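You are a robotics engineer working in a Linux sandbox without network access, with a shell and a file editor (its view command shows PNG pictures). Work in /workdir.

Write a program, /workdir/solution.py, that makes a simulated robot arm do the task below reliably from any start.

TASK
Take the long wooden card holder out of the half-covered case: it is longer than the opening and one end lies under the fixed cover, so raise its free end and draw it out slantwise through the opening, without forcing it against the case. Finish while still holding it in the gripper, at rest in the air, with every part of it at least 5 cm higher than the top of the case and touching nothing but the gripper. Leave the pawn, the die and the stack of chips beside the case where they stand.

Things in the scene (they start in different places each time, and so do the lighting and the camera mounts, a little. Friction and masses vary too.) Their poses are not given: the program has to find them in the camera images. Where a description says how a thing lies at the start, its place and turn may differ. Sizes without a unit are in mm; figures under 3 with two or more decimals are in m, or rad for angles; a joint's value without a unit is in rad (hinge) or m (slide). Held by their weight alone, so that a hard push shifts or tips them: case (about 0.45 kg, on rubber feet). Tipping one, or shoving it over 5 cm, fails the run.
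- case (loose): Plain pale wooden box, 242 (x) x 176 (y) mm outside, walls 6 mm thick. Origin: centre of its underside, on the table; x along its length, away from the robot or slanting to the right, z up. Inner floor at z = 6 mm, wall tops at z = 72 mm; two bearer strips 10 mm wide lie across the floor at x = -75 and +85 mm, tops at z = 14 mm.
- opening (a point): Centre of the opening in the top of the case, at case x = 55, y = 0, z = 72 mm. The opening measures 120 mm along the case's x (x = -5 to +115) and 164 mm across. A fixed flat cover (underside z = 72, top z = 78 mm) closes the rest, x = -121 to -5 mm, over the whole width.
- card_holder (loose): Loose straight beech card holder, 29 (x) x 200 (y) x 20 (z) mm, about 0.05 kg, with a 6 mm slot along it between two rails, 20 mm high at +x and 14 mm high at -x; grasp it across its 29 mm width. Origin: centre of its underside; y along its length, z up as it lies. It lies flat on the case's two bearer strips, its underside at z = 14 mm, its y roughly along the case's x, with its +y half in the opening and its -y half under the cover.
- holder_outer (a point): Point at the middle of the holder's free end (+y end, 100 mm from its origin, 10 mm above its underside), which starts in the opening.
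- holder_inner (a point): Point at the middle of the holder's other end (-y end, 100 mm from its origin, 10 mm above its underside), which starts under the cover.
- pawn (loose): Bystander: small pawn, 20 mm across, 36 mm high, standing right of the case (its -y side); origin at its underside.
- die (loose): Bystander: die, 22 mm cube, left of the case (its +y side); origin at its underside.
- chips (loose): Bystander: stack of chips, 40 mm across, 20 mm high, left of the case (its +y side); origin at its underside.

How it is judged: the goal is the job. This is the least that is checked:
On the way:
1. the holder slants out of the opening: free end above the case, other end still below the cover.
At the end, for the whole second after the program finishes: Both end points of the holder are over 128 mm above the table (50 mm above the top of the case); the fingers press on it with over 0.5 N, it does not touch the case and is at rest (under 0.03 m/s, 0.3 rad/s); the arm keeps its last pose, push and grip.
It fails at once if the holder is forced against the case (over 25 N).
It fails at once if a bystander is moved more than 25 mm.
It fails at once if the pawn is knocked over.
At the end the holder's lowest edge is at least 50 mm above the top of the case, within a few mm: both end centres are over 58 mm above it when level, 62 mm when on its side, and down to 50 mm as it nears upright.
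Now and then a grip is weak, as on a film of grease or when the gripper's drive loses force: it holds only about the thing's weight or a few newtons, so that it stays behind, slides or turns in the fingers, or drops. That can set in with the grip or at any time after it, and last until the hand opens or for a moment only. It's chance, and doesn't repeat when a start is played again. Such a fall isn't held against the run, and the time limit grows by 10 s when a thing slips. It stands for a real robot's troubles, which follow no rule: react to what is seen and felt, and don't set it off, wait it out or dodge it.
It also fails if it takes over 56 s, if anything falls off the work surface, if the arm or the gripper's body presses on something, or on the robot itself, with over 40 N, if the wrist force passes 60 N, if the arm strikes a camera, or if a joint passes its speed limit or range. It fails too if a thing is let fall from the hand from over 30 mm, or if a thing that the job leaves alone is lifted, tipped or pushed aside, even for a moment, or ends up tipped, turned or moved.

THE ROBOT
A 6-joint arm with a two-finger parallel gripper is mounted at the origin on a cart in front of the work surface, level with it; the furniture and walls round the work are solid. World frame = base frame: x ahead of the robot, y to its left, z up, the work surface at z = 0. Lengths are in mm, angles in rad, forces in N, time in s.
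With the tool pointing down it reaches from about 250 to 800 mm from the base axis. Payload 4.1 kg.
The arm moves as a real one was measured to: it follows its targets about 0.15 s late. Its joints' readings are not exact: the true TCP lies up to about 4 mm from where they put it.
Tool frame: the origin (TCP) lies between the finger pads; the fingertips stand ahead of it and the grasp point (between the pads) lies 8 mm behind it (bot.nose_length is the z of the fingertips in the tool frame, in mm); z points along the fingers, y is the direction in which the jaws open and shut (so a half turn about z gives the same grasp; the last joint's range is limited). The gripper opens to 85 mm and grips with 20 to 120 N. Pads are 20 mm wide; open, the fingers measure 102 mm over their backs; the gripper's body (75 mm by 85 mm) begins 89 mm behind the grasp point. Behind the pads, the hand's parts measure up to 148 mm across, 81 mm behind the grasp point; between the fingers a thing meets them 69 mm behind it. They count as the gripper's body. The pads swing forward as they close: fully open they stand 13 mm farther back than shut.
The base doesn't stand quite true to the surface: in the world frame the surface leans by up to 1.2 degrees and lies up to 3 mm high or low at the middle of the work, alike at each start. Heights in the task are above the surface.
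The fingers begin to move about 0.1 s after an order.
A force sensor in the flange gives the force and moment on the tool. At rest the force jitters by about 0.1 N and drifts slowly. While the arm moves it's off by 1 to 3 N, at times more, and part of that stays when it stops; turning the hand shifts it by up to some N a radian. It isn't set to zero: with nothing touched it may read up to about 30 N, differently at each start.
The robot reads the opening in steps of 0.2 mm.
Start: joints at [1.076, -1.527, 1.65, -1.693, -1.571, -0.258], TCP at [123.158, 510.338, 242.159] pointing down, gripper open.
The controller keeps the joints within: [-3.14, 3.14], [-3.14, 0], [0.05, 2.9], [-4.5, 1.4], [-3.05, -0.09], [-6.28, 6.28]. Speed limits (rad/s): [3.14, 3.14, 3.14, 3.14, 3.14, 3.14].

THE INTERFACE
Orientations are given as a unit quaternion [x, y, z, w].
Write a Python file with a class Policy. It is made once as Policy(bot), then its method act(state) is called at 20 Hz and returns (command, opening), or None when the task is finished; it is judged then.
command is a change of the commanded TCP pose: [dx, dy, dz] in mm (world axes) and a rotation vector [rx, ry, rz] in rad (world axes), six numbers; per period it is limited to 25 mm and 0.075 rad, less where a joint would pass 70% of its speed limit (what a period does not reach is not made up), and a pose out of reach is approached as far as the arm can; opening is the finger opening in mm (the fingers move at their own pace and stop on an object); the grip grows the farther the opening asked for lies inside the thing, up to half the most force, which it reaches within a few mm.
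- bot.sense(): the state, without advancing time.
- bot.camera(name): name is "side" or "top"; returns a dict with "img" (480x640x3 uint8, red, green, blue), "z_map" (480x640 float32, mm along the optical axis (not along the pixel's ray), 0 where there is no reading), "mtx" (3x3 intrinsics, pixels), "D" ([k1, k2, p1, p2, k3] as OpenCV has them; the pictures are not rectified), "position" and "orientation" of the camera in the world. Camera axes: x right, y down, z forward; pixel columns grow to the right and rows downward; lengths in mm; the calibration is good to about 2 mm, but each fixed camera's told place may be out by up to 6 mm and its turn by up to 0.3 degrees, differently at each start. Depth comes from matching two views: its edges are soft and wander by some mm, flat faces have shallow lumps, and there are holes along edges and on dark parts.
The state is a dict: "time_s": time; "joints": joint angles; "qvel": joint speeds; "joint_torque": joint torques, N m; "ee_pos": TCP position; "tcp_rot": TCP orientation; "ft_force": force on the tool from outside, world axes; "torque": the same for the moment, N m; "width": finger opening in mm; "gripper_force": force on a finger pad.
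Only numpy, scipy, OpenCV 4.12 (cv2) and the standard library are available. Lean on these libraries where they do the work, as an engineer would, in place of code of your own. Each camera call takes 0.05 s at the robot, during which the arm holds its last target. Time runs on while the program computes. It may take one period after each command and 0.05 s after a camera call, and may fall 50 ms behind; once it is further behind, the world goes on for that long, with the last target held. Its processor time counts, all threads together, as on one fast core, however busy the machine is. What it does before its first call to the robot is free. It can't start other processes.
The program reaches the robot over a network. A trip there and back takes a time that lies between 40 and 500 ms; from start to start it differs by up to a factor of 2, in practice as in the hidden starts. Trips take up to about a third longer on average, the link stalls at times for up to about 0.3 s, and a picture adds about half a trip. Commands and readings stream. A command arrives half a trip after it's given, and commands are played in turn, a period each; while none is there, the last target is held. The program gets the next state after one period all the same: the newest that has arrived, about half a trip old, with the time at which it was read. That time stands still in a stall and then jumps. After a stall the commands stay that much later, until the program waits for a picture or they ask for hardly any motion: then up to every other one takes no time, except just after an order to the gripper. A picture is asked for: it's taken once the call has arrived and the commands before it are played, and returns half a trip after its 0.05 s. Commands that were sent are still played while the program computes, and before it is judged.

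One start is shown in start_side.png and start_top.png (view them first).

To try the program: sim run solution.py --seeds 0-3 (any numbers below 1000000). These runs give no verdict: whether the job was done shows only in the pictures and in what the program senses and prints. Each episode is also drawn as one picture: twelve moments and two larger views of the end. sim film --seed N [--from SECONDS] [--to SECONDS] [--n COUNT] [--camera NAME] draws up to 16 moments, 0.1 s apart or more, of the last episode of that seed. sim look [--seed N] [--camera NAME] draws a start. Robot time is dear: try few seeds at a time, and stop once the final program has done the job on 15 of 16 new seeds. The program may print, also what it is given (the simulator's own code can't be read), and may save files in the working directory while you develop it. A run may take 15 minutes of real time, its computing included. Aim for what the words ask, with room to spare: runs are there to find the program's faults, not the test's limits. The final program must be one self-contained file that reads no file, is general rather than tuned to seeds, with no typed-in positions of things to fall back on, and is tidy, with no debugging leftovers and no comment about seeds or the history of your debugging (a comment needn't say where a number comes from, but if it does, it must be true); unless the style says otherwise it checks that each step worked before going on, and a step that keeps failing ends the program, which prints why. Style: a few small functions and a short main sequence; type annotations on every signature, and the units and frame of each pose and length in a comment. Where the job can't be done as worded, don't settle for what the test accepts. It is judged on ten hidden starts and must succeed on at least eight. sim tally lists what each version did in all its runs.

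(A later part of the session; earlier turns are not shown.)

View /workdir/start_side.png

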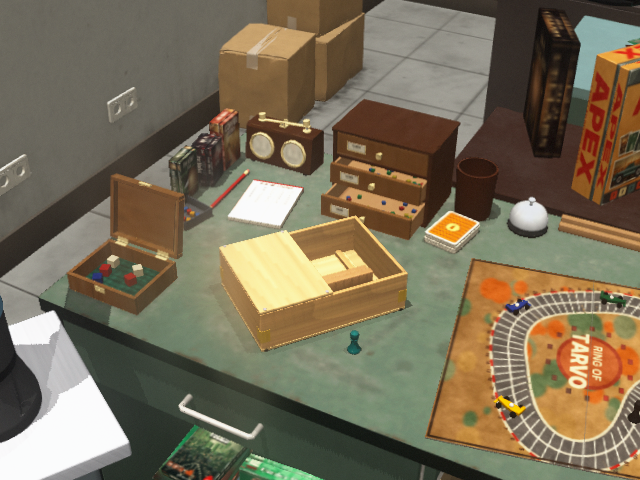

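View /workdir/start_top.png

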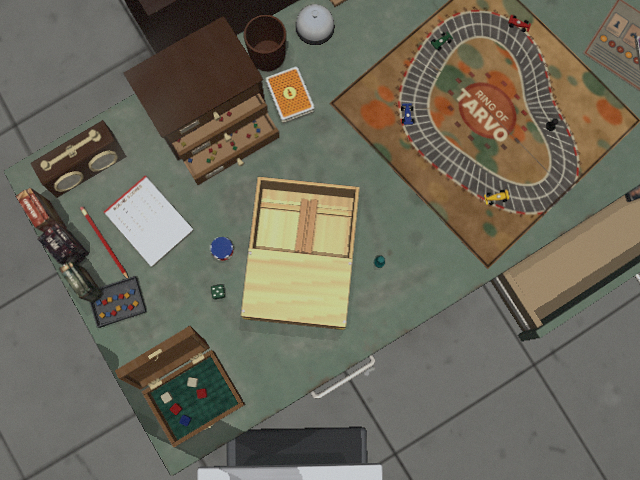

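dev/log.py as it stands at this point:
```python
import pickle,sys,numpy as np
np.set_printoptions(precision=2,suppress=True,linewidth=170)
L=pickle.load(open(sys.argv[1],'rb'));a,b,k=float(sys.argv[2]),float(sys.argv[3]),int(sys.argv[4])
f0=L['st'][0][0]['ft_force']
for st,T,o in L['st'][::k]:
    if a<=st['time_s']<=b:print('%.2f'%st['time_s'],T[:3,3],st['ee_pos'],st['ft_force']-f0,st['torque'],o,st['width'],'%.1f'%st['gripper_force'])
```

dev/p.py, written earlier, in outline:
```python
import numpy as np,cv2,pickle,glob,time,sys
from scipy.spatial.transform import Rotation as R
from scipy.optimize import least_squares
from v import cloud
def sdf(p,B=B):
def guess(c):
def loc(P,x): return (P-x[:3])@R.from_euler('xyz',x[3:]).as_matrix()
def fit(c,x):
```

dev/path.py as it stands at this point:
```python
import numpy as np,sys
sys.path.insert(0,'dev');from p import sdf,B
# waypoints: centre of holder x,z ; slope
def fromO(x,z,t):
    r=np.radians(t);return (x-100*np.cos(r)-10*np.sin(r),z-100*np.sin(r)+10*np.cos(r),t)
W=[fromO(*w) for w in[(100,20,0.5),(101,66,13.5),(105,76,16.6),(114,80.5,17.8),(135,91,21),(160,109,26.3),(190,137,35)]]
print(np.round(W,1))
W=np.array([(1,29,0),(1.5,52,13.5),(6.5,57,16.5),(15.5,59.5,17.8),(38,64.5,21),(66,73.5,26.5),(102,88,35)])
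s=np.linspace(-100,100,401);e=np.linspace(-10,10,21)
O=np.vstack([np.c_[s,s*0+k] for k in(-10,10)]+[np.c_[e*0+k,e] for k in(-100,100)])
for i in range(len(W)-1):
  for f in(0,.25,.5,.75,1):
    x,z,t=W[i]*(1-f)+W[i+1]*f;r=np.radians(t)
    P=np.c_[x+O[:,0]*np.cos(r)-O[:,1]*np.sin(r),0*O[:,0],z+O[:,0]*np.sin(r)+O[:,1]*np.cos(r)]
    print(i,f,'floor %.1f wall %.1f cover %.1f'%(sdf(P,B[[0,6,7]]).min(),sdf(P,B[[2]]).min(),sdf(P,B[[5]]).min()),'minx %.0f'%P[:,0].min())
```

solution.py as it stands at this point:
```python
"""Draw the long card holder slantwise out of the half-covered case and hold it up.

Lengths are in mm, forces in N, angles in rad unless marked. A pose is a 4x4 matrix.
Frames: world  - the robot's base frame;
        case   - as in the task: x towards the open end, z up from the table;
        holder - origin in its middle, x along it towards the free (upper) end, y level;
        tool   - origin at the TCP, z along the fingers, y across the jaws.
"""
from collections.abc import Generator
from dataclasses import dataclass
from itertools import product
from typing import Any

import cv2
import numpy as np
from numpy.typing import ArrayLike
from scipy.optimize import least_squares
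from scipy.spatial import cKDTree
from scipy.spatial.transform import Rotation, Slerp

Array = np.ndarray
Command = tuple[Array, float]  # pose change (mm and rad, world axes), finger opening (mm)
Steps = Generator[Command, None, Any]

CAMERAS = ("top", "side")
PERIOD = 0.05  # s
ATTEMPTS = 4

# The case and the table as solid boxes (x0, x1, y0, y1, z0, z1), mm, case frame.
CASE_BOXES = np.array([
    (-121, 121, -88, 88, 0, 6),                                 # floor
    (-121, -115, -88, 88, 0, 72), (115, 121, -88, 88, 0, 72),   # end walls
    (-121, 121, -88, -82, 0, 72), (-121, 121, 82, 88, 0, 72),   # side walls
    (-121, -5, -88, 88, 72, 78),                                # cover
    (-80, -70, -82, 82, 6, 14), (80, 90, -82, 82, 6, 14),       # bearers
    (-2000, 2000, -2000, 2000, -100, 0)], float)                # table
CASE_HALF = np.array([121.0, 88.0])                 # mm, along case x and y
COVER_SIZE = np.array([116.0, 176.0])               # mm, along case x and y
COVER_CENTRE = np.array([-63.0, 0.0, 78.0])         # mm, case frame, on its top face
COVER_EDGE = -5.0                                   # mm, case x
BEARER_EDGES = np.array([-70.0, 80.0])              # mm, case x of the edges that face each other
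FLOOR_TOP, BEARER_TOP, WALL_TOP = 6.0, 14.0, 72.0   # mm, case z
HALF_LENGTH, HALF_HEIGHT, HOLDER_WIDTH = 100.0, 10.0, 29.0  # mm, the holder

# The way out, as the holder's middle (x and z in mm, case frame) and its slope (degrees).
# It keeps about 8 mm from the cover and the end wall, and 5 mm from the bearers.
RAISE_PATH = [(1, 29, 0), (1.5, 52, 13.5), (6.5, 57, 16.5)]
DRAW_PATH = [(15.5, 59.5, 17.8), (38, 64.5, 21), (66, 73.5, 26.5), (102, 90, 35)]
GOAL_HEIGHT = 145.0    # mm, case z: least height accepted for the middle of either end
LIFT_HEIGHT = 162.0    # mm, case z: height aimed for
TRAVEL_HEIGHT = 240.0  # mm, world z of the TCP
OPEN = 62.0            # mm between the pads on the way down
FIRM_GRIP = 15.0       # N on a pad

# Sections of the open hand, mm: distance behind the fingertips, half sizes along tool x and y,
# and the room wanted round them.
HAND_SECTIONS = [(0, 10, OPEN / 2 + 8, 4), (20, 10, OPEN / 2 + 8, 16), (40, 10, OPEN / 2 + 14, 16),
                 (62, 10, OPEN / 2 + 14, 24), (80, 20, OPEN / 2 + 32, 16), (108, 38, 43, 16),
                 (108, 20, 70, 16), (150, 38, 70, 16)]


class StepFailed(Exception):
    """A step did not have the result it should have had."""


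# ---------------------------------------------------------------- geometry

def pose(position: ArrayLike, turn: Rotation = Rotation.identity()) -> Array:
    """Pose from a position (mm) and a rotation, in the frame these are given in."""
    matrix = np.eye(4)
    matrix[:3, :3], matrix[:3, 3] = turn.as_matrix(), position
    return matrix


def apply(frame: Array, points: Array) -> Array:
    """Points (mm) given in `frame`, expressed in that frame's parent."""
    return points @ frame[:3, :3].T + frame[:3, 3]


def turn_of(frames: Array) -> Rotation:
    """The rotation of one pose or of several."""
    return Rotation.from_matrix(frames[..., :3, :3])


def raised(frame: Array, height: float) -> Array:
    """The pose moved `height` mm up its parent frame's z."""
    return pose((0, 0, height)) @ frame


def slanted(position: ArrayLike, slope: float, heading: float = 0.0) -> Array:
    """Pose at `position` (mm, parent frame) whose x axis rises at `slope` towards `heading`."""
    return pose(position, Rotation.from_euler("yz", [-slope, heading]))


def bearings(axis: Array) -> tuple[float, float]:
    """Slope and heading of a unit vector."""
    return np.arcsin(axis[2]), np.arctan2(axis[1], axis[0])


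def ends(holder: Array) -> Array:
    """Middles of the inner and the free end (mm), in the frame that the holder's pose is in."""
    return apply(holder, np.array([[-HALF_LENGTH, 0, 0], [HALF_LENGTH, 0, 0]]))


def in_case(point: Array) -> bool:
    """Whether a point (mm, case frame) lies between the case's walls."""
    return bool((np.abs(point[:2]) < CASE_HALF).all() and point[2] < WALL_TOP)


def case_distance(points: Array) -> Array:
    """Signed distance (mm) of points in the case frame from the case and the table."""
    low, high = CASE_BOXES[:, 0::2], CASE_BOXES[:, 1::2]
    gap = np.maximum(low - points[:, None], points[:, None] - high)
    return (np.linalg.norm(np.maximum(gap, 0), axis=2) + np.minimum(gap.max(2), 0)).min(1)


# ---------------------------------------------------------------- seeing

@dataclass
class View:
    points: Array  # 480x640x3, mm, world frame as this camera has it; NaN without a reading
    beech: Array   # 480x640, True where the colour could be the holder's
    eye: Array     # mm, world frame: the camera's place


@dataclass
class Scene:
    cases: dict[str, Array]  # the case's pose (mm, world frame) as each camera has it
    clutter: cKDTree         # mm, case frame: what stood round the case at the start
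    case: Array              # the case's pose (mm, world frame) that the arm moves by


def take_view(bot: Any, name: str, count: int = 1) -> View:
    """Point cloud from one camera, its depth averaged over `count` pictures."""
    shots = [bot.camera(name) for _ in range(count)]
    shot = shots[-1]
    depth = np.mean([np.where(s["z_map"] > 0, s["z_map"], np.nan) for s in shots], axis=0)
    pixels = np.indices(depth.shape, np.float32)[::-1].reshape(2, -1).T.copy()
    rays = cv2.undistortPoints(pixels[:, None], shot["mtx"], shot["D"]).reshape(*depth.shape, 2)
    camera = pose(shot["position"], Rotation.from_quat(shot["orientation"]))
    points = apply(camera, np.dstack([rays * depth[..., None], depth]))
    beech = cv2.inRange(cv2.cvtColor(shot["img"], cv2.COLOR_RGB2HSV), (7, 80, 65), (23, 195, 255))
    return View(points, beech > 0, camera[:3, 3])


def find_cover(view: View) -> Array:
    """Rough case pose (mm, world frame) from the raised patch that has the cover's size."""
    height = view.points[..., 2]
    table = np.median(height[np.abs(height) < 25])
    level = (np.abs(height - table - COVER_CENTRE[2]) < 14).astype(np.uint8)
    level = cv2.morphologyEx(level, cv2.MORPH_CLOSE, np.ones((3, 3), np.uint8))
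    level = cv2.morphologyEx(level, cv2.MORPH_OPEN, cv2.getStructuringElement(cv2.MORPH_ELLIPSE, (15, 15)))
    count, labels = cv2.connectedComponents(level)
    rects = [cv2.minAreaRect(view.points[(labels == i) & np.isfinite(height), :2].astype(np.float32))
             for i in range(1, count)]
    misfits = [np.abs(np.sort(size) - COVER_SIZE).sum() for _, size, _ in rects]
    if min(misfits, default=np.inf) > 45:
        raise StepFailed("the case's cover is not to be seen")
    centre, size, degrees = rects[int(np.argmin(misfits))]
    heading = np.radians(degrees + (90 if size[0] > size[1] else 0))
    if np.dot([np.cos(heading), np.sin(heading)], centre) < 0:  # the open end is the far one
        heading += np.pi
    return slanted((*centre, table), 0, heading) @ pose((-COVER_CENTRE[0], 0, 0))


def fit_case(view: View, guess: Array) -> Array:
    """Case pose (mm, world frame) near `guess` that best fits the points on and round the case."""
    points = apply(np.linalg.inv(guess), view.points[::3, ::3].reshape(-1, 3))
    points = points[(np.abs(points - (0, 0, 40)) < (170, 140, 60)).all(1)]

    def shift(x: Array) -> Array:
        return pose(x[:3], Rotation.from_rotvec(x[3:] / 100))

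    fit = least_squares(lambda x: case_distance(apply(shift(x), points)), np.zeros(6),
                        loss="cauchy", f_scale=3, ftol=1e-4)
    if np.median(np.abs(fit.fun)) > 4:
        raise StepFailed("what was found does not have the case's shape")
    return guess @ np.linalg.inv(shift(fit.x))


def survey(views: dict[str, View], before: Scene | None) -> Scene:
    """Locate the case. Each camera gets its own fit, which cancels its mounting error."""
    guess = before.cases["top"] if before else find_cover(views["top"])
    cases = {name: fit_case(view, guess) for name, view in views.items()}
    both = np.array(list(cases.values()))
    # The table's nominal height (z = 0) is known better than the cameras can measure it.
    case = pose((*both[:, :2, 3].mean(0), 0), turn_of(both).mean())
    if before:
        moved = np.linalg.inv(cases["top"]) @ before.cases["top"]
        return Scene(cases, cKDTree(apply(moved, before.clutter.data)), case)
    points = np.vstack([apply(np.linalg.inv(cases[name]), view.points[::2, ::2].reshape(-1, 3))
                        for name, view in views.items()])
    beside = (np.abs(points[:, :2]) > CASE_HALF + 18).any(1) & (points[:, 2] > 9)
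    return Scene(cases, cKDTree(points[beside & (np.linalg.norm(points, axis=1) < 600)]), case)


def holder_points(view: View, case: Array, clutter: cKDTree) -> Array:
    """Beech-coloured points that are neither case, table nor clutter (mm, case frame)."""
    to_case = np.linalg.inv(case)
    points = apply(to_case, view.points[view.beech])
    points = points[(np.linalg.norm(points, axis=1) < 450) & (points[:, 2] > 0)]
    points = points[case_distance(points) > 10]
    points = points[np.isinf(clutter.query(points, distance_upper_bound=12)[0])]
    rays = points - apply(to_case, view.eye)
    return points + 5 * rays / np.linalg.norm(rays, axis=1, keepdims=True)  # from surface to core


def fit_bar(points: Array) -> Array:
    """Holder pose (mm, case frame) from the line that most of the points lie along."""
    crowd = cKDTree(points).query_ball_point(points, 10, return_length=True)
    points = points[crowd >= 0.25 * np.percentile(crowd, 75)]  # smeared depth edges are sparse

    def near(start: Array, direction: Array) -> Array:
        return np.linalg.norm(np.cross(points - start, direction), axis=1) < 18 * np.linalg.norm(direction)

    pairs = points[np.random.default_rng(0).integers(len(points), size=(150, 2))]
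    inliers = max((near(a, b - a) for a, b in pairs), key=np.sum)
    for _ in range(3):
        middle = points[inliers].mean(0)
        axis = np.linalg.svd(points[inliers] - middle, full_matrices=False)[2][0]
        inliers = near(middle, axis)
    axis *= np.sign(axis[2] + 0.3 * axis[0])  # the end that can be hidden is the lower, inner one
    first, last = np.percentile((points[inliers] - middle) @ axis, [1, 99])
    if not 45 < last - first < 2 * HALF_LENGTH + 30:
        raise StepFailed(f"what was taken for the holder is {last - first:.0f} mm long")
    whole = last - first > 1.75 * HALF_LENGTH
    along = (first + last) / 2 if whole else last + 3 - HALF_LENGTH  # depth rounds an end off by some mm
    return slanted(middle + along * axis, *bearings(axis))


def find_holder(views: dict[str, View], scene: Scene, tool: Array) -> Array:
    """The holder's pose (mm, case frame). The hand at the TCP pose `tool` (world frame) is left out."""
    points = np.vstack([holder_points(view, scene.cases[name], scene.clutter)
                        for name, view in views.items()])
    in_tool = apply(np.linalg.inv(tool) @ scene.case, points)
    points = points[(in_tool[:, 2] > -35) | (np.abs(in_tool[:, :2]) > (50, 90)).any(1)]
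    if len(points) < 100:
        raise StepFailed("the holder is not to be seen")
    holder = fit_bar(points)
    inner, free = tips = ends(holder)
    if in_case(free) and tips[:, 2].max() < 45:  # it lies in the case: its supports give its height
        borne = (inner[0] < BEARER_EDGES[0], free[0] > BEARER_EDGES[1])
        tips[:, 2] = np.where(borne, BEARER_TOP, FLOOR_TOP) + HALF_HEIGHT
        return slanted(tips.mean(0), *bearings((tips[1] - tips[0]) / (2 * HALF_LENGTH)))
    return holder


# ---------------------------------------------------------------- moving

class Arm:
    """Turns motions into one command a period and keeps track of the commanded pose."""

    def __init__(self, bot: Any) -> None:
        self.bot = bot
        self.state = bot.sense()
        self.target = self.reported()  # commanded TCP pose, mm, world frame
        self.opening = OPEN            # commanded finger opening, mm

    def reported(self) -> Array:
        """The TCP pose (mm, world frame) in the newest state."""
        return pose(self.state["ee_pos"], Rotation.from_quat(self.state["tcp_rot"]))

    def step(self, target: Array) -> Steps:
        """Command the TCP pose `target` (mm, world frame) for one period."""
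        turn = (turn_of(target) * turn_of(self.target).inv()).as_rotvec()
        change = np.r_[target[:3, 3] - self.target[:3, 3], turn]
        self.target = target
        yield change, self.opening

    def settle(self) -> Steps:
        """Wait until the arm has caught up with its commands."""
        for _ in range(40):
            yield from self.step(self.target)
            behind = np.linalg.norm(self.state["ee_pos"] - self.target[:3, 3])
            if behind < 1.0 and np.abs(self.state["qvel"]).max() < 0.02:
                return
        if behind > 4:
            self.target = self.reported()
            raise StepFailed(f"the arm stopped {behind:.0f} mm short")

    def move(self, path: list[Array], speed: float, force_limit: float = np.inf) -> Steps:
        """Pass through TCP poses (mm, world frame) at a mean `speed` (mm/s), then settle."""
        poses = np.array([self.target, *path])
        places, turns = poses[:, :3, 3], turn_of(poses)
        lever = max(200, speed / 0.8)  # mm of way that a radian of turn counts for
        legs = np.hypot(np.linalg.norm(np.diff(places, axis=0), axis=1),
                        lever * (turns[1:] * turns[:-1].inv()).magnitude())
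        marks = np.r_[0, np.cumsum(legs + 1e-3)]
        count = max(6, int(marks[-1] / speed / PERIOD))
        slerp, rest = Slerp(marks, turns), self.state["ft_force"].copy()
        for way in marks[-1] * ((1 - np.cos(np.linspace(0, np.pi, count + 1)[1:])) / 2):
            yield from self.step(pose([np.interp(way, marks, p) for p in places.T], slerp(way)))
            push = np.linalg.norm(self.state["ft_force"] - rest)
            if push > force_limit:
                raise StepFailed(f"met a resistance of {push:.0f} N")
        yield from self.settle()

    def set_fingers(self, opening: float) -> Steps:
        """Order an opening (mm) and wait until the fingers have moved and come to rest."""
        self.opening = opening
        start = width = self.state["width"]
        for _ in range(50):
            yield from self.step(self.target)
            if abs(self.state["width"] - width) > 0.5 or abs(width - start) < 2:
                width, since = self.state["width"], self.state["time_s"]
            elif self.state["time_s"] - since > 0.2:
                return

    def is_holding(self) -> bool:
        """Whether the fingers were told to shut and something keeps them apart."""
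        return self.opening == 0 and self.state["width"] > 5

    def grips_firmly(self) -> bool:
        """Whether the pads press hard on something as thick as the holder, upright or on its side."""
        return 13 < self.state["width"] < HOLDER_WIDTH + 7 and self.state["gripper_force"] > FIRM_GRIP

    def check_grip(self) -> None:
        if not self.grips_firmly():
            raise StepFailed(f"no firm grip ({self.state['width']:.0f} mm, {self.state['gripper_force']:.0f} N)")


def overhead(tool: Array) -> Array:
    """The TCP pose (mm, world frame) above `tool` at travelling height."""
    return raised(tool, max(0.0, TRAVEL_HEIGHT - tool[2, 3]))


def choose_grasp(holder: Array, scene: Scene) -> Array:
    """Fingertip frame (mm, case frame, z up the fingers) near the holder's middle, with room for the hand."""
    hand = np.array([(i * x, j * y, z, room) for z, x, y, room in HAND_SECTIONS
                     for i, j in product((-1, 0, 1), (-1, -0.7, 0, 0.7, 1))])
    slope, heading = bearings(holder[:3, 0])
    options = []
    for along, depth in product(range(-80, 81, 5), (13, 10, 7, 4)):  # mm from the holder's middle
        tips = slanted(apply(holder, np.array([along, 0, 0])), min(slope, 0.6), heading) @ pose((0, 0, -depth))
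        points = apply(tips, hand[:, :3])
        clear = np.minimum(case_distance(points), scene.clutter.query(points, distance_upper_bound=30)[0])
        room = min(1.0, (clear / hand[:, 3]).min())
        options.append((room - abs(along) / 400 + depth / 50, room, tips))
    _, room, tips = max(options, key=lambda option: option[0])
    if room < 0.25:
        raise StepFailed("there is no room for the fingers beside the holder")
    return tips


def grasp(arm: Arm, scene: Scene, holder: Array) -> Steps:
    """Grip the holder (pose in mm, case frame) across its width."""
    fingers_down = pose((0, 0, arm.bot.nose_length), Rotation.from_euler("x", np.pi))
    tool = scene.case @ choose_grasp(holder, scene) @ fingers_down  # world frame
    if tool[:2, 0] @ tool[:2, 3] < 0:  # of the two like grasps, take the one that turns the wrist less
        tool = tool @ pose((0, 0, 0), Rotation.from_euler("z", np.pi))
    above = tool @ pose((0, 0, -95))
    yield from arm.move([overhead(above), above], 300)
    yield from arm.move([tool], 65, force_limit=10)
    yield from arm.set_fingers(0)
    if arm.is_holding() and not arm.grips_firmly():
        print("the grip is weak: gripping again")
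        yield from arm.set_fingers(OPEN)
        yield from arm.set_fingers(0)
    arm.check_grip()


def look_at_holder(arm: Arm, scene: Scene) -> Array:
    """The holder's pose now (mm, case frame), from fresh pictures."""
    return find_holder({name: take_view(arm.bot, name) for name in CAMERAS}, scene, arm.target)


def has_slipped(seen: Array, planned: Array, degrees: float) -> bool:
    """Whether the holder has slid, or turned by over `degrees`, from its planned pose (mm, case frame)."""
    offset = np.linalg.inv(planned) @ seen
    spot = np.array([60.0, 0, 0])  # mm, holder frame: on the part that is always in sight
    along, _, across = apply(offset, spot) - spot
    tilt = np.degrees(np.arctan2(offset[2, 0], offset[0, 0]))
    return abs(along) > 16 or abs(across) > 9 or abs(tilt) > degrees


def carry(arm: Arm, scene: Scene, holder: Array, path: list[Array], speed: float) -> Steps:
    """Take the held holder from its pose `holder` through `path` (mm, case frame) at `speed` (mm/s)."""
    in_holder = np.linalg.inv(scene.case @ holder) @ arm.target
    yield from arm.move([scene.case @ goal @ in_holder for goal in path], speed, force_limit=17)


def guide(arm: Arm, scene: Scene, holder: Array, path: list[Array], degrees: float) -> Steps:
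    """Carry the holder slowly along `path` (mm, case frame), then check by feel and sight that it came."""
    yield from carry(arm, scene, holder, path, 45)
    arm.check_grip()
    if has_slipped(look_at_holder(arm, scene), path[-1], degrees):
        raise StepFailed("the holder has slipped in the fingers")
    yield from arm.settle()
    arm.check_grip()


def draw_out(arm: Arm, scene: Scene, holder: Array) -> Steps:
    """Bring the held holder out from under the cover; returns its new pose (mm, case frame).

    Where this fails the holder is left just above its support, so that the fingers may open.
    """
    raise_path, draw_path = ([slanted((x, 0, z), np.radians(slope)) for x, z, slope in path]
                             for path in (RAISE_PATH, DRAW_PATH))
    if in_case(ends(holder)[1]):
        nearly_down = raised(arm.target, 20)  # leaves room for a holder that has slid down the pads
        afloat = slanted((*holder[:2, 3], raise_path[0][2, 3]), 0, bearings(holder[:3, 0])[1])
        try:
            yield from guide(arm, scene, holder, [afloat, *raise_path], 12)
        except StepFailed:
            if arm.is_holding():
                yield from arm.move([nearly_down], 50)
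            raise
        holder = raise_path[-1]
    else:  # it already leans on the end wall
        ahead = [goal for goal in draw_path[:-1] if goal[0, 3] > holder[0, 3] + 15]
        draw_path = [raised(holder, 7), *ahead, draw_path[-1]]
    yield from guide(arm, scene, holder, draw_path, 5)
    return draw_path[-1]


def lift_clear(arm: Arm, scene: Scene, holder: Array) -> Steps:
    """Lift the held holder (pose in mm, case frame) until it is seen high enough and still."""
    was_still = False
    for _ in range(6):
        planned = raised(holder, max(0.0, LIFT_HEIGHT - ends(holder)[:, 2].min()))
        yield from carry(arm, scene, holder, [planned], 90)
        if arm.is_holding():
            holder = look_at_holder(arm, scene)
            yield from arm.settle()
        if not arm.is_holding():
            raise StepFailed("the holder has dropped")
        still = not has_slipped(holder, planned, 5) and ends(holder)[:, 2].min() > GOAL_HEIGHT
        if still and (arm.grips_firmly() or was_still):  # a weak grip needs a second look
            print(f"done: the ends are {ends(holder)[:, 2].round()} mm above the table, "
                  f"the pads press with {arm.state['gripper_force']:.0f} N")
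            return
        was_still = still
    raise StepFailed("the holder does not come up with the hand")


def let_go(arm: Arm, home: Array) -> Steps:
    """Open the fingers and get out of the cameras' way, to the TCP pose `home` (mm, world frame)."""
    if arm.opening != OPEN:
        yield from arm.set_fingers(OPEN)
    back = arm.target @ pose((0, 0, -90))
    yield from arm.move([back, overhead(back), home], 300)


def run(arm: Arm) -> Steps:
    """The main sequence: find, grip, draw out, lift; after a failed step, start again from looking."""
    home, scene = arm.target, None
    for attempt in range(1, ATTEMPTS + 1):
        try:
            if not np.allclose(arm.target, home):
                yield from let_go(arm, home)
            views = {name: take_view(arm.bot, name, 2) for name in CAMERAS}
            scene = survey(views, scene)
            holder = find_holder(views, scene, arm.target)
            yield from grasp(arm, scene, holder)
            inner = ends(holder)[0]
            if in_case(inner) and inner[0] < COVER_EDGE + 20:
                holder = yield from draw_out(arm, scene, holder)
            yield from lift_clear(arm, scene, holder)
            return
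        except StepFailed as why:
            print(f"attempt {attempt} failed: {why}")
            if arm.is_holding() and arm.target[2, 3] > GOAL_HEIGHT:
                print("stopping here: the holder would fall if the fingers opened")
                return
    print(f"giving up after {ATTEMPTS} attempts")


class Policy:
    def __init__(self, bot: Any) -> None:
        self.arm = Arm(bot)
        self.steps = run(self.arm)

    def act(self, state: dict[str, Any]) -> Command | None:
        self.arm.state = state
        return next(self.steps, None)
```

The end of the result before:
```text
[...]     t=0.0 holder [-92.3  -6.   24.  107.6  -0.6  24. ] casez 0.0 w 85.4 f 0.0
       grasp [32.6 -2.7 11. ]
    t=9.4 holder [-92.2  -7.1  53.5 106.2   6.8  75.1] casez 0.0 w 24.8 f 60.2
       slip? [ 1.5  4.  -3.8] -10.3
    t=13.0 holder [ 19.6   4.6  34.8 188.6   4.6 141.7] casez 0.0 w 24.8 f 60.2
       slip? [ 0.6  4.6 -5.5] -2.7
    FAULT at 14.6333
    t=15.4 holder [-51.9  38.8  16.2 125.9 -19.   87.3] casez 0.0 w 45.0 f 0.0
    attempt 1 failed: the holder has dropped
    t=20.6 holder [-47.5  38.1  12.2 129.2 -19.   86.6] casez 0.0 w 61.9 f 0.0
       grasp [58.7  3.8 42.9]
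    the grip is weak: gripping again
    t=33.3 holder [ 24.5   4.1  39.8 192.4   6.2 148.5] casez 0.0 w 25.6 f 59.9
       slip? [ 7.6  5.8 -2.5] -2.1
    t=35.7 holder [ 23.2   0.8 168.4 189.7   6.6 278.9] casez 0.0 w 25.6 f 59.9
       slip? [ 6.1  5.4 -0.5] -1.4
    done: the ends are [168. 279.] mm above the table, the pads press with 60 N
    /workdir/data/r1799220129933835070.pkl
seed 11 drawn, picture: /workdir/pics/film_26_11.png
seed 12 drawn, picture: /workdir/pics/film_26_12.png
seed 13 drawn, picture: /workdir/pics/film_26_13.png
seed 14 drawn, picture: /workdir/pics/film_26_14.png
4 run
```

```bash
cd /workdir; python3 dev/log.py data/r1799220133885294253.pkl 7.5 12.5 3; echo; python3 dev/log.py data/r1799220146897091187.pkl 28 32.5 3; python3 - <<'E'
import pickle,cv2,numpy as np,sys
sys.path[:0]=['.','dev'];import solution as S
from p import proj
o=[]
for f,i in(('0133885294253',2),('0146897091187',5),('0146897091187',4),('0125286680548',2)):
    e=pickle.load(open(f'data/r179922{f}.pkl','rb'))['fh'][i];r=[]
    for n in S.CAMERAS:
        c=e['shots'][n];u=proj(c,S.apply(e['case'],np.array([[120,0,110.]])))[0].astype(int)
        r.append(cv2.resize(c['img'][u[1]-45:u[1]+45,u[0]-45:u[0]+45,::-1],None,fx=4.5,fy=4.5,interpolation=cv2.INTER_CUBIC))
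    o.append(np.vstack(r))
cv2.imwrite('pics/a.png',np.hstack(o))
E
```

View /workdir/pics/a.png

```text
7.66 [545.9  -53.11  22.11] [545.89 -53.03  32.04] [-1.74  5.31  0.88] [0.   0.01 0.04] 62.0 61.92 0.0
7.81 [545.9  -53.11  22.11] [545.85 -53.08  25.1 ] [-0.89  4.43  0.6 ] [0.   0.02 0.03] 62.0 61.92 0.0
7.91 [545.9  -53.11  22.11] [545.83 -53.09  22.97] [-1.88  4.19  0.21] [0.01 0.   0.04] 62.0 61.92 0.0
8.12 [545.9  -53.11  22.11] [545.89 -53.11  22.15] [-1.75  4.46  0.82] [0.   0.01 0.04] 0 61.92 0.0
8.25 [545.9  -53.11  22.11] [545.9  -53.11  22.11] [-1.66  4.45  0.54] [-0.01  0.01  0.03] 0 61.92 0.0
8.37 [545.9  -53.11  22.11] [545.91 -53.12  22.11] [-1.41  4.46  0.6 ] [0.   0.01 0.05] 0 56.0 0.0
8.57 [545.9  -53.11  22.11] [546.07 -53.17  22.27] [-2.47  5.15 14.12] [ 0.34  0.28 -0.12] 0 26.560000000000002 36.1
8.70 [545.9  -53.11  22.11] [546.39 -53.23  22.67] [-1.71  4.98  7.47] [ 0.16  0.02 -0.  ] 0 24.800000000000004 60.7
8.82 [545.9  -53.11  22.11] [546.27 -53.22  22.55] [-1.87  4.68 -0.08] [0.03 0.02 0.03] 0 27.840000000000003 17.9
9.01 [545.9  -53.11  22.11] [545.96 -53.12  22.14] [-1.47  4.49  0.58] [ 0.02 -0.04  0.03] 0 28.800000000000004 3.2
9.16 [545.9  -53.11  22.11] [545.94 -53.12  22.14] [-1.34  4.3   0.69] [ 0.03 -0.04  0.03] 62.0 28.800000000000004 3.8
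9.28 [545.9  -53.11  22.11] [545.95 -53.11  22.14] [-1.26  4.39  0.96] [ 0.02 -0.03  0.04] 62.0 28.800000000000004 3.9
9.46 [545.9  -53.11  22.11] [545.9  -53.12  22.11] [-1.87  4.33  0.73] [0.01 0.01 0.04] 62.0 40.96 0.0
9.61 [545.9  -53.11  22.11] [545.91 -53.12  22.1 ] [-1.76  4.59  0.64] [-0.    0.01  0.04] 62.0 61.6 0.0
9.76 [545.9  -53.11  22.11] [545.9  -53.11  22.1 ] [-1.95  4.44  0.25] [0.   0.01 0.04] 62.0 61.92 0.0
9.91 [545.9  -53.11  22.11] [545.91 -53.11  22.1 ] [-1.57  4.41  0.36] [0.   0.   0.03] 0 61.92 0.0
10.07 [545.9  -53.11  22.11] [545.9  -53.11  22.1 ] [-1.8   4.53  0.43] [-0.    0.    0.03] 0 61.92 0.0
10.21 [545.9  -53.11  22.11] [545.91 -53.12  22.1 ] [-1.52  4.29  0.39] [0.   0.   0.04] 0 53.6 0.0
10.36 [545.9  -53.11  22.11] [545.9  -53.11  22.1 ] [-1.53  4.43  0.78] [-0.01  0.01  0.04] 0 31.040000000000003 0.0
10.46 [545.9  -53.11  22.11] [546.32 -53.23  22.63] [-2.17  4.85  7.29] [0.12 0.18 0.06] 0 24.800000000000004 61.0
10.67 [545.9  -53.11  22.25] [546.32 -53.23  22.63] [-2.25  4.87  7.09] [0.13 0.18 0.07] 0 24.800000000000004 61.0
10.81 [545.91 -53.09  24.36] [546.32 -53.23  22.63] [-2.45  4.65  7.03] [0.14 0.18 0.07] 0 24.800000000000004 61.0
10.95 [546.15 -54.45  27.12] [546.32 -53.24  22.66] [-1.74  4.54  5.78] [ 0.07 -0.02  0.07] 0 24.800000000000004 60.9
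11.10 [547.06 -59.6   27.15] [545.86 -53.1   23.15] [-1.88  4.52 -0.92] [-0.01  0.01  0.04] 0 24.800000000000004 60.3
11.27 [547.55 -62.42  29.87] [546.   -53.61  26.1 ] [-1.05  4.65 -0.85] [ 0.02 -0.    0.03] 0 24.800000000000004 60.3
11.38 [547.54 -62.37  35.38] [546.47 -56.26  26.9 ] [-2.13  5.12 -0.52] [0.01 0.01 0.04] 0 24.800000000000004 58.9
11.56 [547.53 -62.3   41.3 ] [547.29 -61.3   28.11] [-1.94  4.41 -1.1 ] [-0.04  0.01  0.04] 0 28.64 5.8
11.66 [547.52 -62.24  47.28] [547.48 -62.13  30.44] [-1.65  4.49 -1.15] [0.02 0.03 0.04] 0 28.64 5.3
11.84 [547.52 -62.18  52.96] [547.53 -62.37  36.24] [-1.8   4.09 -0.39] [0.12 0.13 0.03] 0 23.840000000000003 65.3
12.00 [547.51 -62.13  58.03] [547.52 -62.3   42.38] [-1.96  5.6  -0.8 ] [0.12 0.14 0.04] 0 23.840000000000003 65.3
12.17 [548.63 -63.19  62.  ] [547.51 -62.23  48.9 ] [-2.69  5.78 -1.19] [0.19 0.2  0.04] 0 23.840000000000003 65.3
12.31 [549.92 -64.42  64.78] [547.49 -62.15  54.09] [-2.28  4.46 -1.89] [0.25 0.26 0.04] 0 23.840000000000003 65.3
12.45 [550.64 -65.11  66.34] [547.69 -62.3   58.63] [-3.24  5.75 -1.24] [0.29 0.31 0.05] 0 23.840000000000003 65.3

28.02 [599.38 -36.93  52.74] [598.85 -37.06  54.19] [0.46 1.98 0.07] [-0.51  0.61 -0.18] 62.0 61.92 0.0
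28.19 [599.38 -36.93  52.74] [599.32 -36.92  52.85] [0.19 1.76 0.34] [-0.5   0.61 -0.17] 0 61.92 0.0
28.35 [599.38 -36.93  52.74] [599.38 -36.93  52.75] [0.23 1.97 0.42] [-0.51  0.6  -0.16] 0 61.92 0.0
28.50 [599.38 -36.93  52.74] [599.39 -36.93  52.75] [0.   1.94 0.32] [-0.51  0.61 -0.17] 0 47.36000000000001 0.0
28.64 [599.38 -36.93  52.74] [599.43 -36.97  52.8 ] [-2.44  1.15  6.07] [-0.71  0.87 -0.2 ] 0 26.560000000000002 35.9
28.79 [599.38 -36.93  52.74] [599.6  -37.04  53.09] [-0.73  1.62  4.24] [-0.52  0.62 -0.17] 0 24.800000000000004 61.9
28.93 [599.38 -36.93  52.83] [599.61 -37.04  53.09] [-0.65  1.49  4.07] [-0.52  0.61 -0.17] 0 24.800000000000004 61.9
29.07 [599.38 -36.92  54.2 ] [599.61 -37.05  53.1 ] [-0.7   1.7   4.17] [-0.52  0.61 -0.17] 0 24.800000000000004 61.9
29.08 [599.36 -36.91  57.16] [599.61 -37.04  53.1 ] [-0.84  1.92  4.05] [-0.53  0.62 -0.18] 0 24.800000000000004 61.9
29.40 [600.16 -36.86  60.25] [599.54 -37.03  53.28] [0.02 1.39 2.  ] [-0.67  0.51 -0.2 ] 0 24.800000000000004 60.9
29.54 [602.66 -36.74  61.81] [599.35 -36.93  53.3 ] [ 0.26  2.06 -0.11] [-0.56  0.63 -0.18] 0 28.800000000000004 3.2
29.68 [605.7  -36.59  63.71] [599.33 -36.92  54.85] [ 0.36  1.83 -0.89] [-0.58  0.62 -0.18] 0 28.800000000000004 3.1
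29.85 [609.22 -36.42  65.91] [599.51 -36.92  58.37] [ 0.48  2.13 -0.32] [-0.58  0.65 -0.18] 0 28.64 3.8
29.98 [613.12 -36.23  68.34] [600.72 -36.87  60.3 ] [ 0.68  1.64 -0.87] [-0.56  0.68 -0.19] 0 28.64 3.8
30.15 [617.32 -36.02  70.96] [603.63 -36.71  62.35] [-0.33  2.63 -0.82] [-0.56  0.68 -0.17] 0 28.64 3.8
30.30 [621.71 -35.81  73.7 ] [606.8  -36.56  64.35] [ 0.22  2.06 -1.34] [-0.54  0.72 -0.17] 0 28.64 3.8
30.45 [626.18 -35.59  76.5 ] [610.43 -36.38  66.6 ] [-0.35  2.17 -0.88] [-0.53  0.77 -0.17] 0 28.64 3.8
30.58 [630.64 -35.37  79.29] [613.96 -36.21  68.82] [-0.07  1.55 -1.14] [-0.51  0.79 -0.17] 0 23.520000000000003 63.9
30.73 [635.92 -35.22  82.43] [618.17 -35.99  71.42] [ 0.35  2.75 -1.19] [-0.5   0.79 -0.17] 0 23.520000000000003 63.9
30.88 [642.71 -35.22  86.23] [622.56 -35.78  74.15] [ 1.11  2.6  -2.19] [-0.45  0.83 -0.17] 0 23.520000000000003 63.9
31.03 [648.97 -35.22  89.73] [627.02 -35.56  76.93] [ 0.9   1.58 -0.63] [-0.45  0.9  -0.18] 0 23.520000000000003 63.9
31.18 [654.54 -35.21  92.85] [631.24 -35.35  79.57] [ 1.    3.26 -0.54] [-0.39  0.94 -0.17] 0 23.520000000000003 63.9
31.33 [659.29 -35.21  95.51] [637.43 -35.18  83.17] [0.95 2.9  0.1 ] [-0.39  0.98 -0.19] 0 23.520000000000003 63.9
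31.42 [663.11 -35.21  97.64] [641.05 -35.2   85.2 ] [0.72 2.15 0.09] [-0.4   1.01 -0.18] 0 23.520000000000003 63.9
31.62 [665.9  -35.2   99.21] [649.67 -35.23  90.02] [ 1.08  2.01 -0.58] [-0.38  1.06 -0.2 ] 0 23.520000000000003 63.9
31.79 [667.6  -35.2  100.16] [655.65 -35.21  93.37] [ 0.99  1.46 -1.56] [-0.38  1.09 -0.21] 0 23.520000000000003 63.9
31.95 [668.18 -35.2  100.48] [660.37 -35.2   96.01] [ 0.31  1.79 -1.32] [-0.36  1.12 -0.22] 0 23.520000000000003 63.9
32.09 [668.18 -35.2  100.48] [663.7  -35.21  97.88] [ 0.62  2.73 -0.41] [-0.37  1.15 -0.23] 0 23.520000000000003 63.9
32.24 [668.18 -35.2  100.48] [666.21 -35.2   99.29] [ 0.8   1.93 -0.72] [-0.38  1.15 -0.23] 0 23.520000000000003 63.9
32.38 [668.18 -35.2  100.48] [667.57 -35.19 100.05] [ 0.87  2.5  -1.38] [-0.38  1.18 -0.23] 0 23.520000000000003 63.9
```

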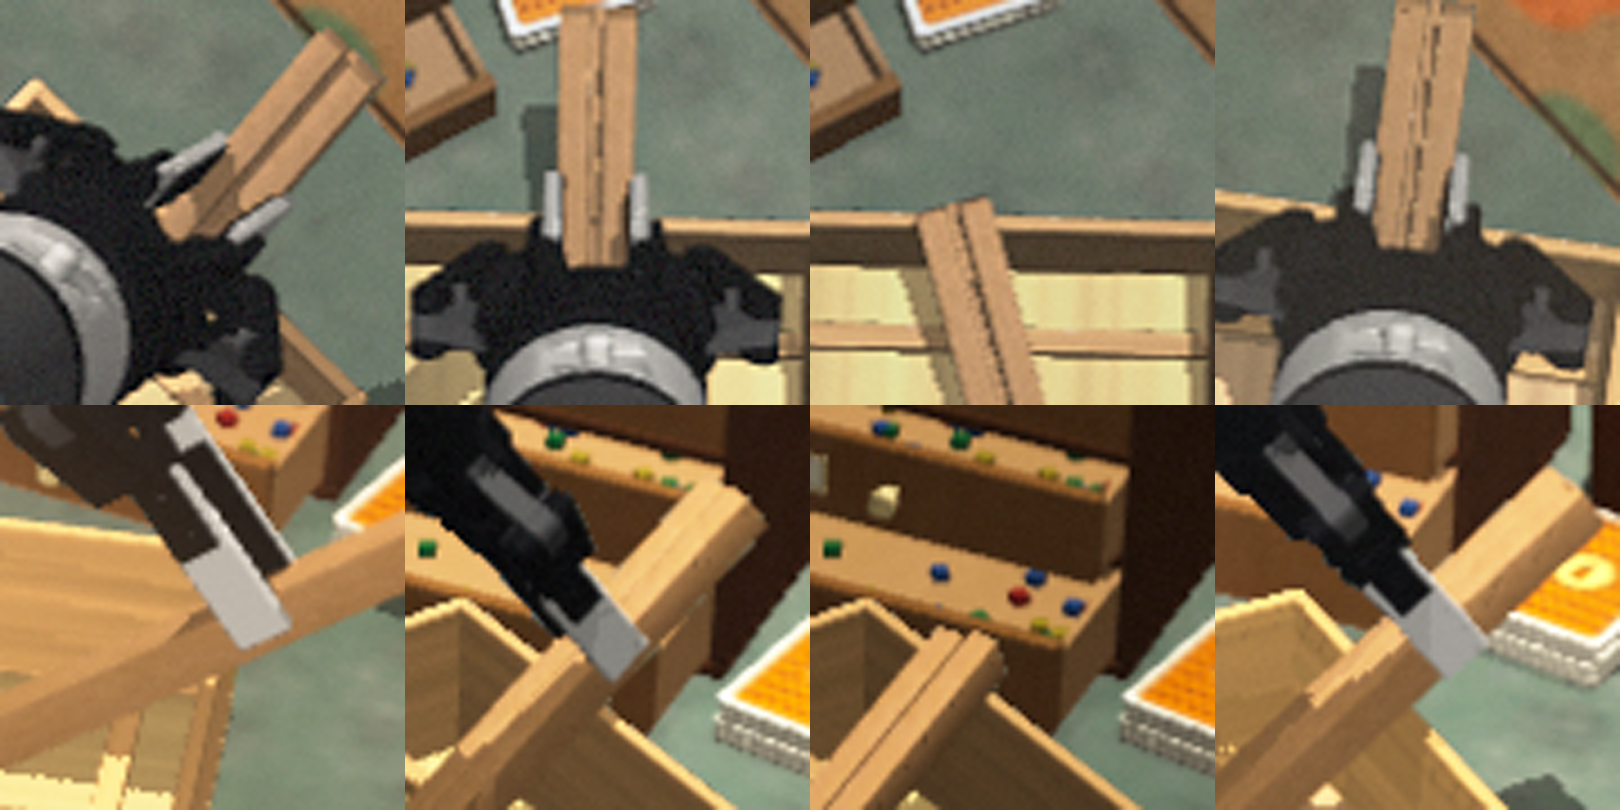

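```bash
cd /workdir; python3 - <<'E'
s=open('solution.py').read()
def rep(a,b):
    global s
    assert a in s,a
    s=s.replace(a,b)
rep("(38, 64.5, 21), (66, 73.5, 26.5), (102, 90, 35)","(38, 66, 21), (66, 77, 26.5), (102, 93, 35)")
rep("[afloat, *raise_path], 12)","[afloat, *raise_path], 18)")
rep("raised(holder, 7)","raised(holder, 9)")
rep("# It keeps about 8 mm","# It keeps at least 7 mm")
open('solution.py','w').write(s)
E
sed -i 's/(38,64.5,21),(66,73.5,26.5),(102,88,35)/(38,66,21),(66,77,26.5),(102,93,35)/' dev/path.py; python3 dev/path.py | tail -16
mk(){ (cat solution.py dev/hook.py dev/fault.py; echo "ZT,DUR,OP,GREASE=$2") > dev/$1.py; }
mk f4 "150,99,29.05,1"; sim run dev/f4.py --seeds 15-16
cat > dev/drop.py <<'E'

_lc=lift_clear;N=[0]
def lift_clear(arm,scene,holder):
    N[0]+=1
    if N[0]==1:
        up=raised(holder,110)
        yield from carry(arm,scene,holder,[up,slanted(WHERE[:3],*WHERE[3:])],110)
        yield from arm.set_fingers(45);yield from arm.set_fingers(0);print('DROPPED')
        raise StepFailed('injected')
    yield from _lc(arm,scene,holder)
E
(cat solution.py dev/hook.py dev/drop.py; echo "WHERE=(0,0,150,.2,.3)") > dev/f5.py; sim run dev/f5.py --seeds 17
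(cat solution.py dev/hook.py dev/drop.py; echo "WHERE=(170,0,190,.9,0)") > dev/f6.py; sim run dev/f6.py --seeds 18
```

```text
2 1 floor 5.4 wall 8.5 cover 8.2 minx -83
3 0 floor 5.4 wall 8.5 cover 8.2 minx -83
3 0.25 floor 5.8 wall 9.6 cover 8.6 minx -77
3 0.5 floor 8.4 wall 10.6 cover 9.3 minx -71
3 0.75 floor 13.6 wall 11.4 cover 10.1 minx -65
3 1 floor 14.8 wall 12.0 cover 11.0 minx -59
4 0 floor 14.8 wall 12.0 cover 11.0 minx -59
4 0.25 floor 15.4 wall 13.6 cover 12.0 minx -51
4 0.5 floor 16.1 wall 14.9 cover 13.4 minx -44
4 0.75 floor 16.7 wall 15.8 cover 15.1 minx -36
4 1 floor 17.4 wall 16.3 cover 17.2 minx -28
5 0 floor 17.4 wall 16.3 cover 17.2 minx -28
5 0.25 floor 18.3 wall 17.1 cover 20.4 minx -18
5 0.5 floor 19.3 wall 17.0 cover 24.3 minx -7
5 0.75 floor 20.3 wall 16.2 cover 28.9 minx 4
5 1 floor 21.5 wall 14.7 cover 34.2 minx 14
seed 15: ran (19.25 s, 1.18 s of it while the program computed)
  peaks (forces smoothed over 0.04 s; joint_speed as a share of its limit): {'wrist_N': 8.52, 'joint_speed': 0.28}
  printed:
    t=0.0 holder [-97.   20.7  24.  102.6   8.   24. ] casez 0.0 w 85.4 f 0.0
       grasp [32.7 12.5 11. ]
    t=10.8 holder [-88.8 -19.7  41.8 105.5   7.1  80.5] casez 0.0 w 25.6 f 56.7
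       slip? [ 2.2  1.7 -1.9] -5.2
    t=14.6 holder [ 19.6 -17.3  34.  182.1  10.5 147.2] casez 0.0 w 25.6 f 56.7
       slip? [-2.9  4.9 -1.5] -0.1
    FAULT at 15.8667
    t=17.1 holder [ 19.8 -17.3 165.3 185.2  10.4 274.2] casez 0.0 w 29.1 f 60.0
       slip? [ 0.   4.9 -1.7] -1.6
    done: the ends are [165. 274.] mm above the table, the pads press with 60 N
    /workdir/data/r1799220226320358726.pkl
seed 16: ran (19.98 s, 0.73 s of it while the program computed)
  peaks (forces smoothed over 0.04 s; joint_speed as a share of its limit): {'wrist_N': 8.39, 'joint_speed': 0.27}
  printed:
    t=0.0 holder [-92.  -19.   24.  107.7  -8.3  24. ] casez 0.0 w 85.4 f 0.0
       grasp [ 32.9 -12.3  11. ]
    t=11.1 holder [-90.9 -22.3  35.8 103.1  -1.7  79.9] casez 0.0 w 24.8 f 60.3
       slip? [-0.6 -5.8 -2.9] -3.7
    t=15.0 holder [ 18.9  -6.1  28.8 181.9  -4.9 144.7] casez 0.0 w 24.8 f 60.3
       slip? [-4.9 -5.2 -3.8] 0.4
    FAULT at 16.3417
    t=17.6 holder [ 21.4  -7.8 157.  183.3  -3.2 274.3] casez 0.0 w 29.1 f 60.0
       slip? [-1.9 -4.2 -2.2] 0.9
    done: the ends are [157. 274.] mm above the table, the pads press with 60 N
    /workdir/data/r1799220227172976370.pkl
seed 15 drawn, picture: /workdir/pics/film_28_15.png
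seed 16 drawn, picture: /workdir/pics/film_28_16.png
2 run
seed 17: ran (37.63 s, 1.57 s of it while the program computed)
  peaks (forces smoothed over 0.04 s; joint_speed as a share of its limit): {'wrist_N': 8.87, 'joint_speed': 0.3}
  printed:
    t=0.0 holder [-96.3  -9.5  24.  103.6  -3.1  24. ] casez 0.0 w 85.4 f 0.0
       grasp [33.6 -5.3 11. ]
    t=11.1 holder [-91.1 -21.5  35.2 102.   -1.9  83.3] casez 0.0 w 25.0 f 59.2
       slip? [-0.7 -5.8 -0.2] -2.5
    t=15.1 holder [ 17.8  -3.9  34.8 182.   -3.6 149. ] casez 0.0 w 25.0 f 59.2
       slip? [-2.4 -3.6  0.2] -0.2
    DROPPED
    attempt 1 failed: injected
    t=24.9 holder [ 86.6  -0.9  18.2 -68.8 -11.7 143.6] casez 0.0 w 61.9 f 0.0
       grasp [ 9.3 -6.2 63.9]
    t=35.4 holder [ 84.1  -1.8 162.  -71.8 -16.5 286.5] casez 0.0 w 25.4 f 59.9
       slip? [ 2.   3.8 -2.5] -0.3
    done: the ends are [162. 287.] mm above the table, the pads press with 60 N
    /workdir/data/r1799220281517694495.pkl
seed 17 drawn, picture: /workdir/pics/film_29_17.png
1 run
seed 18: ran (52.74 s, 1.88 s of it while the program computed)
  peaks (forces smoothed over 0.04 s; joint_speed as a share of its limit): {'wrist_N': 9.43, 'joint_speed': 0.31}
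  printed:
    t=0.0 holder [-92.9  -6.3  24.  107.    0.7  24. ] casez 0.0 w 85.4 f 0.0
       grasp [32.  -1.9 11. ]
    t=10.2 holder [-89.7  -7.3  30.9 102.6   8.9  83.1] casez 0.0 w 24.8 f 60.1
       slip? [-0.3  5.7 -1.3] -1.3
    t=13.7 holder [ 15.8   2.7  27.5 176.7   5.9 146.3] casez 0.0 w 24.8 f 60.1
       slip? [-8.2  5.3 -0.2] 1.4
    DROPPED
    attempt 1 failed: injected
    t=23.1 holder [143.9  73.4  11.7 331.2   3.5  18.9] casez 0.0 w 61.9 f 0.0
       grasp [237.9  38.3   5.3]
    t=33.8 holder [145.9  76.4 160.2 333.9   8.4 168.2] casez 0.0 w 26.4 f 57.4
       slip? [ 0.7  5.1 -1.2] 0.2
    attempt 2 failed: the holder has dropped
    t=40.4 holder [152.1  49.5  13.5 349.   84.4  15.7] casez 0.0 w 61.9 f 0.0
       grasp [250.7  67.    4.6]
    t=50.8 holder [147.2  54.1 159.1 344.1  88.2 165.3] casez 0.0 w 26.6 f 57.2
       slip? [-4.1  4.8  0.3] 1.1
    done: the ends are [159. 165.] mm above the table, the pads press with 57 N
    /workdir/data/r1799220375779840328.pkl
seed 18 drawn, picture: /workdir/pics/film_30_18.png
1 run
```

View /workdir/pics/film_30_18.png

```bash
cd /workdir; python3 dev/log.py data/r1799220375779840328.pkl 31 36 4; python3 - <<'E'
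import pickle
for f in('r1799220226320358726','r1799220227172976370'):
  L=pickle.load(open(f'data/{f}.pkl','rb'));print([(round(s['time_s'],1),round(s['width'],1),round(s.get('true_f',s['gripper_force']),1)) for s,_,_ in L['st'][::4] if s['time_s']>15.5])
E
```

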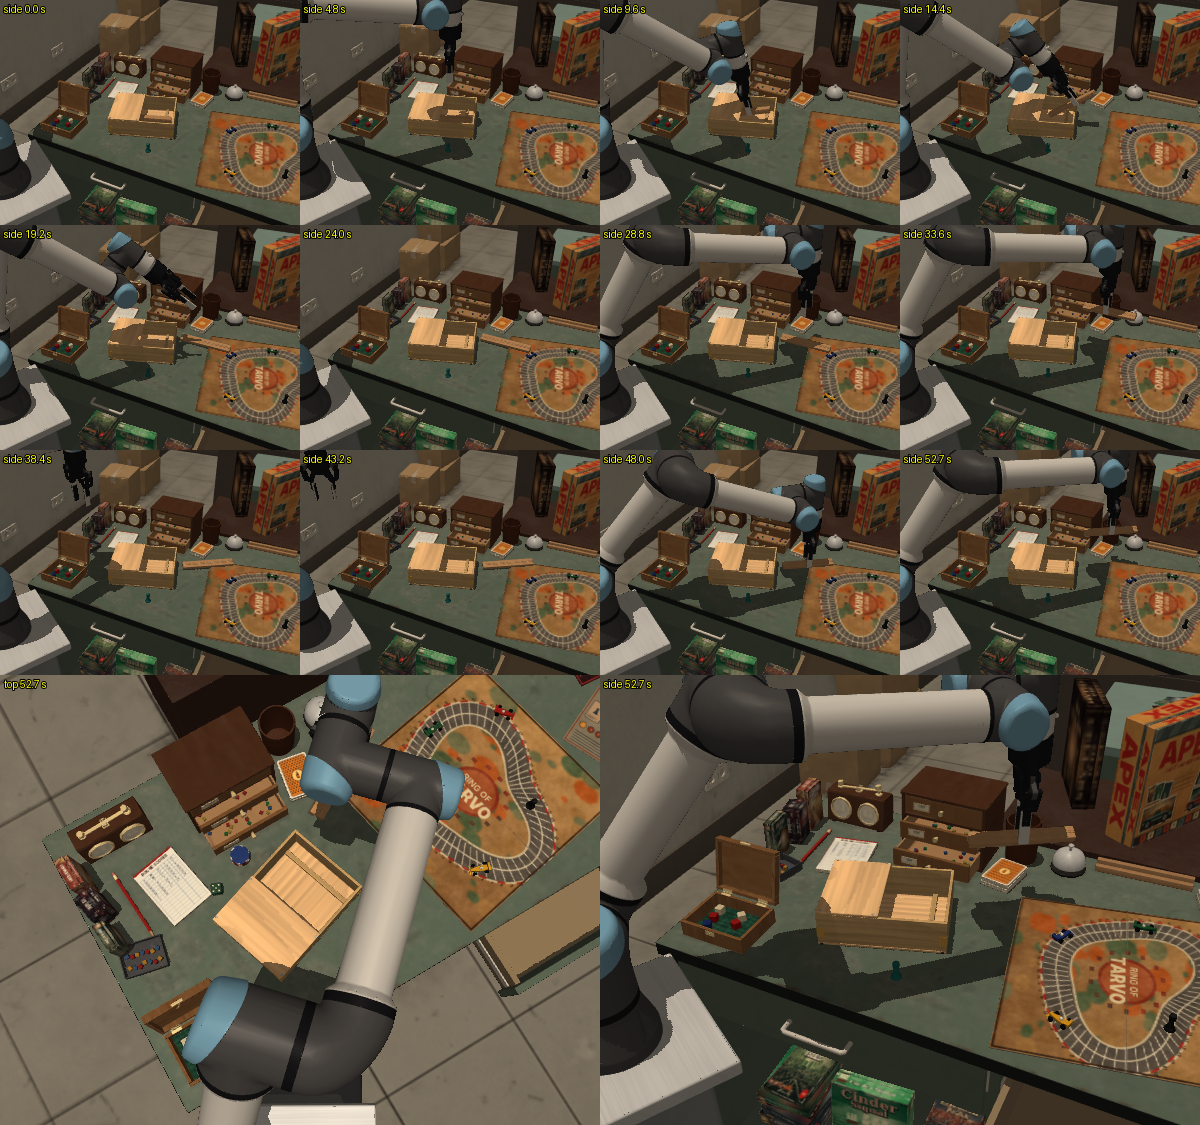

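```text
31.10 [ 738.94 -113.27   15.81] [ 738.88 -113.25   16.1 ] [ 6.71 -1.32  0.47] [ 0.07 -0.   -0.21] 0 61.92 0.0
31.28 [ 738.94 -113.27   15.81] [ 738.93 -113.27   15.83] [ 6.6  -1.1   0.45] [ 0.07  0.01 -0.22] 0 61.92 0.0
31.50 [ 738.94 -113.27   15.81] [ 738.93 -113.28   15.8 ] [ 6.46 -1.89  0.39] [ 0.05 -0.03 -0.22] 0 32.32 0.6
31.70 [ 738.94 -113.27   15.81] [ 739.26 -113.35   16.34] [ 7.03 -0.93  4.28] [ 0.09 -0.07 -0.19] 0 26.400000000000002 58.1
31.90 [ 738.95 -113.27   18.85] [ 739.25 -113.36   16.33] [ 7.23 -1.02  4.5 ] [ 0.09 -0.07 -0.19] 0 26.400000000000002 58.1
32.09 [ 738.99 -113.25   31.88] [ 739.1  -113.32   16.53] [ 7.35 -1.    0.93] [ 0.06 -0.05 -0.21] 0 26.400000000000002 57.6
32.30 [ 739.05 -113.24   53.38] [ 738.82 -113.23   18.87] [ 6.34 -0.33 -0.58] [ 0.06  0.03 -0.2 ] 0 26.400000000000002 57.4
32.51 [ 739.13 -113.21   80.26] [ 738.89 -113.22   31.4 ] [ 7.07 -0.7  -1.12] [ 0.05  0.02 -0.2 ] 0 26.400000000000002 57.4
32.67 [ 739.21 -113.19  108.67] [ 739.01 -113.22   48.26] [ 6.22 -1.48 -0.87] [ 0.04  0.03 -0.21] 0 26.400000000000002 57.4
32.89 [ 739.28 -113.16  134.54] [ 739.17 -113.22   76.28] [ 6.22 -1.32 -0.84] [ 0.04  0.03 -0.2 ] 0 26.400000000000002 57.4
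33.10 [ 739.34 -113.15  154.17] [ 739.31 -113.24  105.58] [ 7.12 -0.5  -0.86] [ 0.05  0.03 -0.21] 0 26.400000000000002 57.4
33.28 [ 739.37 -113.14  164.74] [ 739.4  -113.21  129.63] [ 8.67 -1.11 -0.41] [ 0.03  0.03 -0.22] 0 26.400000000000002 57.4
33.50 [ 739.37 -113.13  166.1 ] [ 739.43 -113.19  151.82] [ 7.16 -0.34 -0.54] [ 0.05  0.02 -0.21] 0 26.400000000000002 57.4
33.71 [ 739.37 -113.13  166.1 ] [ 739.44 -113.17  163.56] [ 7.09 -0.19 -0.42] [ 0.05  0.02 -0.19] 0 26.400000000000002 57.4
34.42 [ 739.37 -113.13  166.22] [ 739.39 -113.14  166.13] [ 6.72 -1.08  0.04] [ 0.06  0.01 -0.21] 0 10.560000000000002 0.0
34.62 [ 739.38 -113.13  167.78] [ 739.37 -113.13  166.11] [ 6.7  -1.22 -0.04] [ 0.05  0.01 -0.22] 0 0.0 0.0
34.81 [ 739.38 -113.13  167.9 ] [ 739.37 -113.14  167.06] [ 6.51 -1.45 -0.42] [ 0.04  0.02 -0.21] 62.0 0.0 0.0
35.02 [ 739.38 -113.13  167.9 ] [ 739.39 -113.14  167.84] [ 6.51 -0.93 -0.3 ] [ 0.05  0.02 -0.19] 62.0 0.0 0.0
35.22 [ 739.38 -113.13  167.9 ] [ 739.38 -113.13  167.9 ] [ 6.85 -1.21 -0.24] [ 0.05  0.03 -0.2 ] 62.0 24.64 0.0
35.42 [ 739.38 -113.13  167.9 ] [ 739.38 -113.14  167.9 ] [ 6.42 -1.2  -0.36] [ 0.04  0.03 -0.21] 62.0 54.720000000000006 0.0
35.62 [ 739.38 -113.13  167.9 ] [ 739.38 -113.14  167.9 ] [ 6.84 -1.2  -0.37] [ 0.05  0.03 -0.21] 62.0 61.92 0.0
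35.80 [ 739.33 -113.01  171.67] [ 739.38 -113.15  167.89] [ 6.61 -1.18 -0.26] [ 0.03  0.01 -0.2 ] 62.0 61.92 0.0
35.99 [ 739.09 -112.47  188.35] [ 739.33 -113.1   168.34] [ 6.78 -1.18 -0.48] [ 0.04  0.02 -0.21] 62.0 61.92 0.0
[(15.5, 25.6, 56.7), (15.7, 25.6, 56.7), (15.9, 25.6, 56.7), (16.1, 25.6, 56.7), (16.3, 29.1, 15.4), (16.5, 29.1, 15.4), (16.7, 29.1, 15.4), (16.9, 29.1, 15.4), (17.1, 29.1, 15.4)]
[(15.7, 24.8, 60.3), (16.0, 24.8, 60.3), (16.3, 24.8, 60.3), (16.4, 24.8, 60.3), (16.6, 24.8, 60.3), (16.9, 29.1, 3.7), (17.1, 29.1, 3.7), (17.3, 29.1, 3.7), (17.5, 29.1, 3.7), (17.6, 29.1, 3.7)]
```

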